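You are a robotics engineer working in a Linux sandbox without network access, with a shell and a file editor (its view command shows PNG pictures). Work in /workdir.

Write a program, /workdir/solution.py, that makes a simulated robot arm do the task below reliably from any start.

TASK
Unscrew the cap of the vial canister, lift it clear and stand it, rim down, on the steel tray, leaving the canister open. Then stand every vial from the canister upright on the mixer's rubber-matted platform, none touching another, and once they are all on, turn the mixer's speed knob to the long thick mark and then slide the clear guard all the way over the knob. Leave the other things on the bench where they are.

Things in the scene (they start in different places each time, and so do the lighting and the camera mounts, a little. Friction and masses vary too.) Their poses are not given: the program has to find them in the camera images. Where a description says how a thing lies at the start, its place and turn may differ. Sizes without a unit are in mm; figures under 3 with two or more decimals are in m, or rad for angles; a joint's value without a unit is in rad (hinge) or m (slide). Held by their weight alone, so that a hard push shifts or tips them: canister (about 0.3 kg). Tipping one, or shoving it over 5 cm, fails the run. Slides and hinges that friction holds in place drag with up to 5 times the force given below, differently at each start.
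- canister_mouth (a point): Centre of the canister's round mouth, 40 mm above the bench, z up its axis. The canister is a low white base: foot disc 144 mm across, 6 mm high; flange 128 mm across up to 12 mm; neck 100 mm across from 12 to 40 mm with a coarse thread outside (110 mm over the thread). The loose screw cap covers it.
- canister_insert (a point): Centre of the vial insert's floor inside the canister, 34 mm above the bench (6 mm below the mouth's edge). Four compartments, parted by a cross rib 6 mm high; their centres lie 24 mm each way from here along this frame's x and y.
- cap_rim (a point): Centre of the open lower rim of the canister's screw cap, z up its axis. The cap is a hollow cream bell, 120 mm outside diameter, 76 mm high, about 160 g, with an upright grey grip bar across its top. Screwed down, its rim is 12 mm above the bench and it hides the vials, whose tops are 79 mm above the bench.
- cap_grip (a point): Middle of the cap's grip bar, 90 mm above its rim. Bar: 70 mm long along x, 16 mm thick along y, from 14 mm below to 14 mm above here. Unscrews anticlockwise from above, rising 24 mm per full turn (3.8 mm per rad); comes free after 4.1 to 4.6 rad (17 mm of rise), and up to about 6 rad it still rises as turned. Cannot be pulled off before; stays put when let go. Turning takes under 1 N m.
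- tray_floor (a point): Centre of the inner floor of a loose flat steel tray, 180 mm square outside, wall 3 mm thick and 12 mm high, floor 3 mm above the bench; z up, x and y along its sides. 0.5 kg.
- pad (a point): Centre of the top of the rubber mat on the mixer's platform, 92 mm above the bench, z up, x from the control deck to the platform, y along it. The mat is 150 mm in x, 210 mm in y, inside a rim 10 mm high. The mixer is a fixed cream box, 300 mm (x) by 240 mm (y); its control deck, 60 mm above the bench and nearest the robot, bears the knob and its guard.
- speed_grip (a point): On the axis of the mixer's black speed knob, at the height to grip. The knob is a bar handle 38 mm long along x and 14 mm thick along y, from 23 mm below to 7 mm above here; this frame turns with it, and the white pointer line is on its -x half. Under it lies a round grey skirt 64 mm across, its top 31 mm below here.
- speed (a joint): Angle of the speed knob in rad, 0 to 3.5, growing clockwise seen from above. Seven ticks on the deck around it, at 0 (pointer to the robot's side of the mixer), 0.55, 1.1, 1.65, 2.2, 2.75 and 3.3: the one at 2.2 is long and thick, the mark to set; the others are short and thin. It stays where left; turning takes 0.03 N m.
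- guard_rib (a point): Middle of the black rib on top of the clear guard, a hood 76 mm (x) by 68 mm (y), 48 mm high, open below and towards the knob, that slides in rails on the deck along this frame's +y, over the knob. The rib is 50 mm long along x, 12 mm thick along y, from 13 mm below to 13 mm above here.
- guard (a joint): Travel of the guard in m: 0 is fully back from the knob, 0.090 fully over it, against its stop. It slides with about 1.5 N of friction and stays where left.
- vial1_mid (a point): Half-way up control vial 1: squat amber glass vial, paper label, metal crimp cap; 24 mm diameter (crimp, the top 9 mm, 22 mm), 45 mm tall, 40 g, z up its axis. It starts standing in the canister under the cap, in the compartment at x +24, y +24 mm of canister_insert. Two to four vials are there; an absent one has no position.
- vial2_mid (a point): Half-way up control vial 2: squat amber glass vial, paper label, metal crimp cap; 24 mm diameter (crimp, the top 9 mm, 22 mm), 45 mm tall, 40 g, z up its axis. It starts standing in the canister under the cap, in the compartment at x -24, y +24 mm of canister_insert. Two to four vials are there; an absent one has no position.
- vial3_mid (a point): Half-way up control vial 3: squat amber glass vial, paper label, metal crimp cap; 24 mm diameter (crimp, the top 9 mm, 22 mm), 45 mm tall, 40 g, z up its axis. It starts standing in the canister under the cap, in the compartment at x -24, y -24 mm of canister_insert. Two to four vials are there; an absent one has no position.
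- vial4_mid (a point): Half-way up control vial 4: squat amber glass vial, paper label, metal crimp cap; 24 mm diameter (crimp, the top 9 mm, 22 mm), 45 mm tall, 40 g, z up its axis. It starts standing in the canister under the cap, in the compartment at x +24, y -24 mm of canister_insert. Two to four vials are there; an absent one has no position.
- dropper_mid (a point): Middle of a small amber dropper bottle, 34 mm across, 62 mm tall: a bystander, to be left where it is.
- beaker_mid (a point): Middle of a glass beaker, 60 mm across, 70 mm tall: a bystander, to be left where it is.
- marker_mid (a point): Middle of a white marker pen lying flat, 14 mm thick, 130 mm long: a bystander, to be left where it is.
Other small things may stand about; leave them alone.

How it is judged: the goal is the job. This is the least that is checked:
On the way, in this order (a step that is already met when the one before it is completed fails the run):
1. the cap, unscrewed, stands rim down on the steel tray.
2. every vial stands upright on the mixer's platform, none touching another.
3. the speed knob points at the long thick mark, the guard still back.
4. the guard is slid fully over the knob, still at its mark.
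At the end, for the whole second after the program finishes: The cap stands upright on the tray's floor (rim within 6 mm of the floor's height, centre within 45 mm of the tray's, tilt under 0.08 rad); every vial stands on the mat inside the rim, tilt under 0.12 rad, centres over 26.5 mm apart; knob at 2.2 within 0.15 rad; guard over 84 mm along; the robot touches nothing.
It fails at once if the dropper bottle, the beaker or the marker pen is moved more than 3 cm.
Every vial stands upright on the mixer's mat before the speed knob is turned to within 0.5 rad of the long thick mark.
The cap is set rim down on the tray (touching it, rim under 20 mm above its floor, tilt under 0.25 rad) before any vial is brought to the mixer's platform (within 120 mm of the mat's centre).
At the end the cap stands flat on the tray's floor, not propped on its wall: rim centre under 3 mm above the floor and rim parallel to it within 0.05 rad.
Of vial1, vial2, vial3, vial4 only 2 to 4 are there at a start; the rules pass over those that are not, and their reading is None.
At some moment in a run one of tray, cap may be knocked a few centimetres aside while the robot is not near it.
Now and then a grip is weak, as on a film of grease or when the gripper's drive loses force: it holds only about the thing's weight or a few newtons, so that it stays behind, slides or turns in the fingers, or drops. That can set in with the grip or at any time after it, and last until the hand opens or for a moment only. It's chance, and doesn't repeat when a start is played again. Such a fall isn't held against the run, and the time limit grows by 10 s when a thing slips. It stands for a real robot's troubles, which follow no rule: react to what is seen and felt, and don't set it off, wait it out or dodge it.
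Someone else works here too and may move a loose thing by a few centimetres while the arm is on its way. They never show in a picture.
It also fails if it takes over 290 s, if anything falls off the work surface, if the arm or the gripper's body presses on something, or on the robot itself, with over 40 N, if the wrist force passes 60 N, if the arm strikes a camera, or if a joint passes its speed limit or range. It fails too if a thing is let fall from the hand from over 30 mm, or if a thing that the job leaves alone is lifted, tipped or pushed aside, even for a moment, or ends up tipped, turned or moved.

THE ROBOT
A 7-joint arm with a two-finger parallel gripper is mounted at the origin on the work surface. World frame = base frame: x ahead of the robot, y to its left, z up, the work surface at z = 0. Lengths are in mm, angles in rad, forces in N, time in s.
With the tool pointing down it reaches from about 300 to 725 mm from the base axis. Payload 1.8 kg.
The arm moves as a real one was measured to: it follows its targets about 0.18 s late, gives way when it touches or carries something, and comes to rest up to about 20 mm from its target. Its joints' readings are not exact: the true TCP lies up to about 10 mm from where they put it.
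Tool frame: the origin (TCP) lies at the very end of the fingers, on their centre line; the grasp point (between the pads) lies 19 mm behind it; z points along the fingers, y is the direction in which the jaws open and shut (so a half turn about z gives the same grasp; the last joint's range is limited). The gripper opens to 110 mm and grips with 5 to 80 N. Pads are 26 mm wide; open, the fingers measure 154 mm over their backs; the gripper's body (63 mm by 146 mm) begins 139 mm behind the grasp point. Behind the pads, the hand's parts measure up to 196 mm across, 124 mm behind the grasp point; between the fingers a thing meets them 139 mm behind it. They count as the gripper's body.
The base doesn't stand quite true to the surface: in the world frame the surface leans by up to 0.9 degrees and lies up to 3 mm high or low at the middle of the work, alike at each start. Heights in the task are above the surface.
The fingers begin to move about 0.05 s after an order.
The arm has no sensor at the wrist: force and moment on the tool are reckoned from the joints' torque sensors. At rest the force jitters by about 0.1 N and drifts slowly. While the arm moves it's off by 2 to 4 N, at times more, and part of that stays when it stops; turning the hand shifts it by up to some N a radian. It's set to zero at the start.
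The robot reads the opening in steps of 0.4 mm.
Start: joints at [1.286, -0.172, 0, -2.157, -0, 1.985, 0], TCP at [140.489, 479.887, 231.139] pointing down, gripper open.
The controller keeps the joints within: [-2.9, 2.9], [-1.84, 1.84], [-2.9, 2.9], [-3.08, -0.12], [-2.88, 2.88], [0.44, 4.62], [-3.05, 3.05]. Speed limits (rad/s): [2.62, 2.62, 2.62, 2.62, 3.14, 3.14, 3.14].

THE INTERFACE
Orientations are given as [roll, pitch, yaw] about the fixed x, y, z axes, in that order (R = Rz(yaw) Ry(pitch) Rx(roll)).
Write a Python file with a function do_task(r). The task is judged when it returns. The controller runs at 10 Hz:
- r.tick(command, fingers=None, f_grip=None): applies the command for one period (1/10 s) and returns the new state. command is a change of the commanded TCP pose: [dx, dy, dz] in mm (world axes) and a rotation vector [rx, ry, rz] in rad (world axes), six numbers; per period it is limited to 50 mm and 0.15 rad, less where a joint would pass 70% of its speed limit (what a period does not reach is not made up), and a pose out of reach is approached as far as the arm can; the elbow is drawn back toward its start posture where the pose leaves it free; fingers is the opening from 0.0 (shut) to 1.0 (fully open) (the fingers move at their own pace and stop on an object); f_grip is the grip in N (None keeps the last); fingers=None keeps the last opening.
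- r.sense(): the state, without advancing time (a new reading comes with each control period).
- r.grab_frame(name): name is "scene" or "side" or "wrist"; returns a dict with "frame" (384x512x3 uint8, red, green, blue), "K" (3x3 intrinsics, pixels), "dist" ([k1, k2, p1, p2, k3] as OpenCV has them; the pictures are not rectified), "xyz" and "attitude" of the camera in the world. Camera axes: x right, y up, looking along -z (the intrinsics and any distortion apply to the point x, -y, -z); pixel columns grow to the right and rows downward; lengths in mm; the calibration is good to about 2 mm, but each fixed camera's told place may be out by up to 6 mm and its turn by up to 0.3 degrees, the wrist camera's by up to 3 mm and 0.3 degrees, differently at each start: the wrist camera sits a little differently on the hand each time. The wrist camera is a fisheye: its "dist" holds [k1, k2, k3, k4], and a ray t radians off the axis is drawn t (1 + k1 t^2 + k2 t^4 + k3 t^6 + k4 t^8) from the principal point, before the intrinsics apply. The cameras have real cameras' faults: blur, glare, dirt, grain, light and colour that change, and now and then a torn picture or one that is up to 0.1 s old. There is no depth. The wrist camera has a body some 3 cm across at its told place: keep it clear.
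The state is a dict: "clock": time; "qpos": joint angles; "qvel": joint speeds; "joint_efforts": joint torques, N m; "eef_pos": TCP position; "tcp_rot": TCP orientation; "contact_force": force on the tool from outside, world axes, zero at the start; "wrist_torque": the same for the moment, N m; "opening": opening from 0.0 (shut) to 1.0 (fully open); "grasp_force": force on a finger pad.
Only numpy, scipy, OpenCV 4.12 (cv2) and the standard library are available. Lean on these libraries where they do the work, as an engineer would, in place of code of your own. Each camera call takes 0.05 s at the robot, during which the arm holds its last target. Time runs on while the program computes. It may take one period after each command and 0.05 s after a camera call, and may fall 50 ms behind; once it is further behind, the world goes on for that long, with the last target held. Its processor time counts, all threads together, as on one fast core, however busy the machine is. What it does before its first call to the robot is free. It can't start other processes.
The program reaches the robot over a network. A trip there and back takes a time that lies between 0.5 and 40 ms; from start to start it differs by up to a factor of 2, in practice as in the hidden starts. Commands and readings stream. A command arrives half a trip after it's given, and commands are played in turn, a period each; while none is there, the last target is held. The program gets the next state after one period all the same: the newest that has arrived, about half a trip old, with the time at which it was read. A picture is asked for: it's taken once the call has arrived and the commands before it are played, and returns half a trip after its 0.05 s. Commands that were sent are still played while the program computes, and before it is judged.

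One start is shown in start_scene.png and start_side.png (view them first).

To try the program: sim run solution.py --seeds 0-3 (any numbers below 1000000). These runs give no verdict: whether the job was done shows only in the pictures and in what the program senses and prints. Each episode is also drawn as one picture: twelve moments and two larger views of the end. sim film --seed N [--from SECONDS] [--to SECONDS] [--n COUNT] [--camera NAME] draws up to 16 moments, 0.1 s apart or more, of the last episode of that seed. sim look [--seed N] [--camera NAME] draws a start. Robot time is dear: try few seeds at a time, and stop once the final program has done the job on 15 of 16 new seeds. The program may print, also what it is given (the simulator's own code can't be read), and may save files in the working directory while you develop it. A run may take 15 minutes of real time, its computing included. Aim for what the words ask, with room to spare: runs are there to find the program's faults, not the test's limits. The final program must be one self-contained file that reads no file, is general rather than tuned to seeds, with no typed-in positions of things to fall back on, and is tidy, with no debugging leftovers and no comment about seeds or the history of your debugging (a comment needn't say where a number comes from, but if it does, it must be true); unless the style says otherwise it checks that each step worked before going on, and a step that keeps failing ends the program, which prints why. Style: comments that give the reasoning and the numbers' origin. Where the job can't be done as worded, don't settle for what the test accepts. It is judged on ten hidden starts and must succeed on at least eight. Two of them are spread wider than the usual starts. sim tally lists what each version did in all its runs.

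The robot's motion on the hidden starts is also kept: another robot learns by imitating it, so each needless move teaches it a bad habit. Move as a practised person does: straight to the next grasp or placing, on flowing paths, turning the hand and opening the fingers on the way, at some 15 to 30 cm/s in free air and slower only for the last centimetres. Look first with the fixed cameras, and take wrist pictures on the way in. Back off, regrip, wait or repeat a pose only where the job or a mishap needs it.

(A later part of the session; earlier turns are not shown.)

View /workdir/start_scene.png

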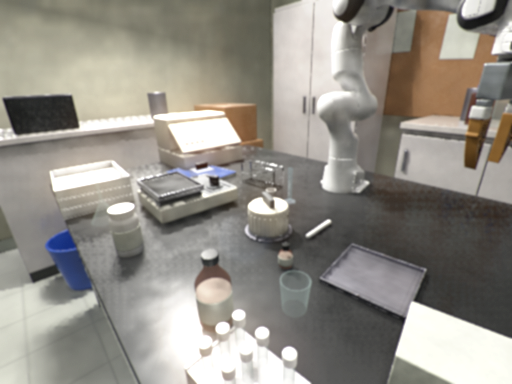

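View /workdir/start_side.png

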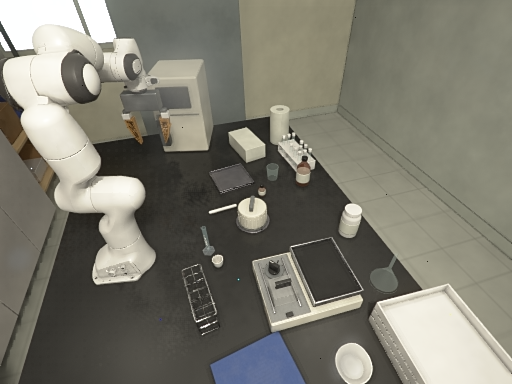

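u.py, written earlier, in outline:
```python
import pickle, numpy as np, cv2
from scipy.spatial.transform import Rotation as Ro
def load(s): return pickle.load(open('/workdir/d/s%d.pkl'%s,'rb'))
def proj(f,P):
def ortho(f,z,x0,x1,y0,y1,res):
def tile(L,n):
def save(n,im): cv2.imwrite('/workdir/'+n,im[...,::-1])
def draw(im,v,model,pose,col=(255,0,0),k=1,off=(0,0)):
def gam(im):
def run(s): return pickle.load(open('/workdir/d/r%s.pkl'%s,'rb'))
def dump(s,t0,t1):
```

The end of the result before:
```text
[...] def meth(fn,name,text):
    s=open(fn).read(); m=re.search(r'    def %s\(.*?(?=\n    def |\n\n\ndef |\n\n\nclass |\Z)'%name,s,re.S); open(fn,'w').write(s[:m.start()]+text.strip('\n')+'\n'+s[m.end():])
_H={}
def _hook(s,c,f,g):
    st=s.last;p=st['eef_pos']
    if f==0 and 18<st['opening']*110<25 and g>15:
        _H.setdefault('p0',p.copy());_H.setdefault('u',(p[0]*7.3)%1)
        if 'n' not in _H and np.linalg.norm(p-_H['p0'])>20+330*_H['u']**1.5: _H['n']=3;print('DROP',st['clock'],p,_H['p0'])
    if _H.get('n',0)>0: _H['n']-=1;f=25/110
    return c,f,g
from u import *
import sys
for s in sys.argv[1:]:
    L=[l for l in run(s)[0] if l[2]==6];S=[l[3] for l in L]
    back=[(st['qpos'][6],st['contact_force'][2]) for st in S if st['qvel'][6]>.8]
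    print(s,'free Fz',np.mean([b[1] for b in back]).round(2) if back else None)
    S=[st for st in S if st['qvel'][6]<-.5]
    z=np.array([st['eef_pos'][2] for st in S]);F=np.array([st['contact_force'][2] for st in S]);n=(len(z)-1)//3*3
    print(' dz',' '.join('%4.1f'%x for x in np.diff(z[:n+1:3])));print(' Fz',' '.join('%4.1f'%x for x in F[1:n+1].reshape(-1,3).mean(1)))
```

```bash
cd /workdir; python -c "
from u import *
show(24,'a.png',sel=(0,12),n=4);dump(24,3,8)
show(23,'b.png',sel=(0,14),n=4)"
```

View /workdir/a.png

View /workdir/b.png

```text
1.9 [343. 327. 190.]  cap [414.25 288.25   9.12   0.33] 0.50
2.3 [389. 289. 176.]  cap [422.25 291.    28.25   0.32] 0.46
2.7 [406. 282. 152.]  cap [426.   290.5   30.25   0.31] 0.38
3.1 [424. 291. 159.]  cap [430.25 292.25  37.75   0.33] 0.39
3.5 [431. 293. 166.]  cap [432.5  292.75  40.62   0.34] 0.36
5.5 [436. 295. 136.]  cap [436.53 294.5   41.12   0.31] 0.32
6.9 [436. 295. 135.]  cap [436.54 294.05  41.12   0.31] 0.32
8.4 [436. 295. 136.]  cap [421.11 290.84  14.75   0.29] 0.38
10.1 [420. 291. 136.]  cap [415.55 289.32   6.25   0.29] 0.45
11.6 [416. 289. 134.]  cap [415.61 289.52   6.5    0.72] 0.40
3.02 [419.7 288.1 155.9] [-0.01 -0.02  0.33] F [-1.   1.5 -1. ] Mz -0.24 gap 56.1/56 gf 0.0
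3.20 [427.8 292.5 162.7] [-0.   -0.03  0.32] F [-1.5  1.4 -0.3] Mz -0.25 gap 56.1/56 gf 0.0
3.30 [429.7 293.1 164.5] [ 0.   -0.03  0.32] F [-0.8  1.4 -0.7] Mz -0.24 gap 56.1/56 gf 0.0
3.40 [430.4 293.1 165.5] [ 0.   -0.03  0.31] F [-0.9  1.3 -1.1] Mz -0.24 gap 56.1/56 gf 0.0
3.58 [431.3 293.  167.9] [-0.   -0.02  0.31] F [-1.2  1.5 -1.2] Mz -0.26 gap 56.1/56 gf 0.0
3.68 [432.  293.3 168.9] [-0.   -0.02  0.31] F [-1.1  1.4 -0.7] Mz -0.24 gap 56.1/56 gf 0.0
3.78 [432.3 293.5 168.4] [-0.   -0.02  0.31] F [-1.1  1.2 -0.1] Mz -0.21 gap 56.1/56 gf 0.0
3.88 [431.7 293.2 165.3] [-0.   -0.01  0.31] F [-0.4  1.2  0.7] Mz -0.19 gap 56.1/56 gf 0.0
3.98 [430.1 292.1 159.4] [-0.01 -0.    0.31] F [-0.   1.6  0.8] Mz -0.22 gap 56.1/56 gf 0.0
4.08 [428.  290.6 151.8] [-0.01  0.01  0.31] F [-0.5  0.3 -0.7] Mz -0.06 gap 56.1/56 gf 0.0
4.18 [427.1 289.6 144.5] [-0.01  0.02  0.32] F [-1.5 -0.3 -0.3] Mz 0.01 gap 56.1/56 gf 0.0
4.28 [427.7 289.6 139.1] [-0.01  0.03  0.32] F [-0.8  1.3  0.9] Mz -0.23 gap 56.1/56 gf 0.0
4.38 [428.7 289.9 136.5] [-0.01  0.03  0.32] F [-1.3  0.6  0.7] Mz -0.10 gap 56.1/56 gf 0.0
4.48 [429.9 290.6 136.3] [-0.01  0.02  0.33] F [-1.5  0.4 -0.2] Mz -0.12 gap 56.1/56 gf 0.0
4.58 [431.4 291.6 136.7] [-0.01  0.02  0.33] F [-1.1 -0.  -0.8] Mz -0.03 gap 54.3/0 gf 0.0
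4.68 [432.8 292.5 137. ] [-0.01  0.02  0.33] F [-1.7  0.7 -0.4] Mz -0.17 gap 23.8/0 gf 0.0
4.78 [434.  293.3 137.4] [-0.01  0.01  0.34] F [-1.2  0.5 -0.2] Mz -0.15 gap 3.2/0 gf 0.0
4.88 [434.9 294.  137.7] [-0.    0.01  0.34] F [-1.2  0.7 -0. ] Mz -0.14 gap 0.4/0 gf 0.0
4.98 [435.6 294.5 137.8] [-0.    0.01  0.34] F [-1.   0.8  1.3] Mz -0.14 gap 0.4/0 gf 0.0
5.08 [436.  294.8 137.6] [-0.    0.    0.34] F [-1.1  1.6  0.6] Mz -0.25 gap 2.1/100 gf 0.0
5.18 [436.  294.9 137.1] [-0.    0.    0.34] F [-1.3  1.9  0.3] Mz -0.32 gap 32.6/100 gf 0.0
5.28 [435.9 294.8 136.7] [-0.    0.    0.34] F [-0.9  1.7  0.4] Mz -0.28 gap 72.9/100 gf 0.0
5.38 [435.8 294.7 136.2] [-0.    0.    0.34] F [-0.6  1.4  0.2] Mz -0.23 gap 96.4/100 gf 0.0
5.56 [435.4 294.5 135.3] [-0.    0.    0.34] F [-0.6  1.4 -0.3] Mz -0.24 gap 99.9/100 gf 0.0
5.66 [435.3 294.5 135. ] [-0.    0.    0.34] F [-0.5  1.3 -0.3] Mz -0.21 gap 99.9/100 gf 0.0
5.76 [435.5 294.5 134.9] [-0.    0.    0.34] F [-0.5  1.1  0. ] Mz -0.17 gap 99.9/100 gf 0.0
5.86 [435.9 294.5 135. ] [0.   0.   0.34] F [-0.6  1.5 -0.1] Mz -0.26 gap 99.9/100 gf 0.0
5.96 [436.4 294.3 135.1] [0.   0.   0.34] F [-0.7  1.1 -0.4] Mz -0.20 gap 98.5/0 gf 0.0
6.06 [436.8 294.2 135.1] [0.   0.   0.33] F [-0.9  0.5 -0.2] Mz -0.11 gap 68.0/0 gf 0.0
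6.16 [436.9 294.  135.1] [0.   0.   0.33] F [-0.9  0.  -0.4] Mz -0.04 gap 27.3/0 gf 0.0
6.26 [436.9 294.  135.1] [0.   0.   0.33] F [-0.9 -0.1 -0.3] Mz -0.05 gap 3.5/0 gf 0.0
6.36 [436.9 294.1 135.1] [0.   0.   0.33] F [-1.   0.  -0.2] Mz -0.03 gap 0.4/0 gf 0.0
6.46 [436.8 294.3 135.2] [0.   0.   0.33] F [-1.2  0.1 -0.4] Mz -0.08 gap 0.4/0 gf 0.0
6.56 [436.6 294.6 135.3] [0.   0.   0.33] F [-1.   0.2  0. ] Mz -0.06 gap 2.1/100 gf 0.0
6.66 [436.5 294.8 135.3] [0.   0.   0.32] F [-0.6 -0.  -0.2] Mz -0.03 gap 32.6/100 gf 0.0
6.76 [436.4 295.1 135.4] [0.   0.   0.32] F [-0.3  0.2 -0.2] Mz -0.04 gap 72.9/100 gf 0.0
6.86 [436.3 295.3 135.4] [0.   0.   0.32] F [-0.4 -0.1 -0.5] Mz -0.00 gap 96.4/100 gf 0.0
7.04 [436.2 295.5 135.4] [0.   0.   0.31] F [-0.4 -0.2 -0.4] Mz 0.00 gap 99.9/100 gf 0.0
7.14 [436.2 295.5 135.4] [0.   0.   0.31] F [-0.4 -0.1 -0.4] Mz 0.02 gap 99.9/100 gf 0.0
7.24 [436.2 295.4 135.4] [0.   0.   0.31] F [ 0.  -0.1 -0.4] Mz 0.01 gap 99.9/100 gf 0.0
7.34 [436.3 295.3 135.4] [0.   0.   0.31] F [-0.  -0.1 -0.5] Mz 0.03 gap 99.9/100 gf 0.0
7.44 [436.3 295.3 135.4] [0.   0.   0.31] F [-0.1  0.1 -0.4] Mz -0.01 gap 98.5/0 gf 0.0
7.54 [436.4 295.2 135.5] [0.   0.   0.31] F [-0.1 -0.2 -0.4] Mz 0.00 gap 68.0/0 gf 0.0
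7.64 [436.4 295.2 135.6] [0.   0.   0.31] F [-0.1 -0.1 -0.5] Mz -0.01 gap 27.3/0 gf 0.0
7.74 [436.5 295.2 135.6] [0.   0.   0.31] F [-0.3 -0.1 -0.6] Mz 0.02 gap 3.5/0 gf 0.0
7.84 [436.4 295.2 135.7] [0.   0.   0.31] F [-0.2  0.  -0.5] Mz -0.00 gap 0.4/0 gf 0.0
7.94 [436.4 295.2 135.7] [0.   0.   0.31] F [-0.1  0.1 -0.4] Mz -0.02 gap 0.4/0 gf 0.0
3.6 [592. 129. 180.]  cap [663.    91.25   9.62   0.25] 0.32
5.8 [657.  92. 151.]  cap [678.5   88.75  -5.12   0.01] 0.30
6.2 [663.  91. 145.]  cap [664.25  96.     8.5    0.3 ] 0.40
6.5 [672.  92. 135.]  cap [681.25  94.5   -6.62   0.38] 0.30
6.9 [674.  94. 137.]  cap [681.25  96.5   -7.62   0.3 ] 0.35
11.0 [679. 100.  99.]  cap [683.32  92.3  -14.68   0.32] 0.26
```

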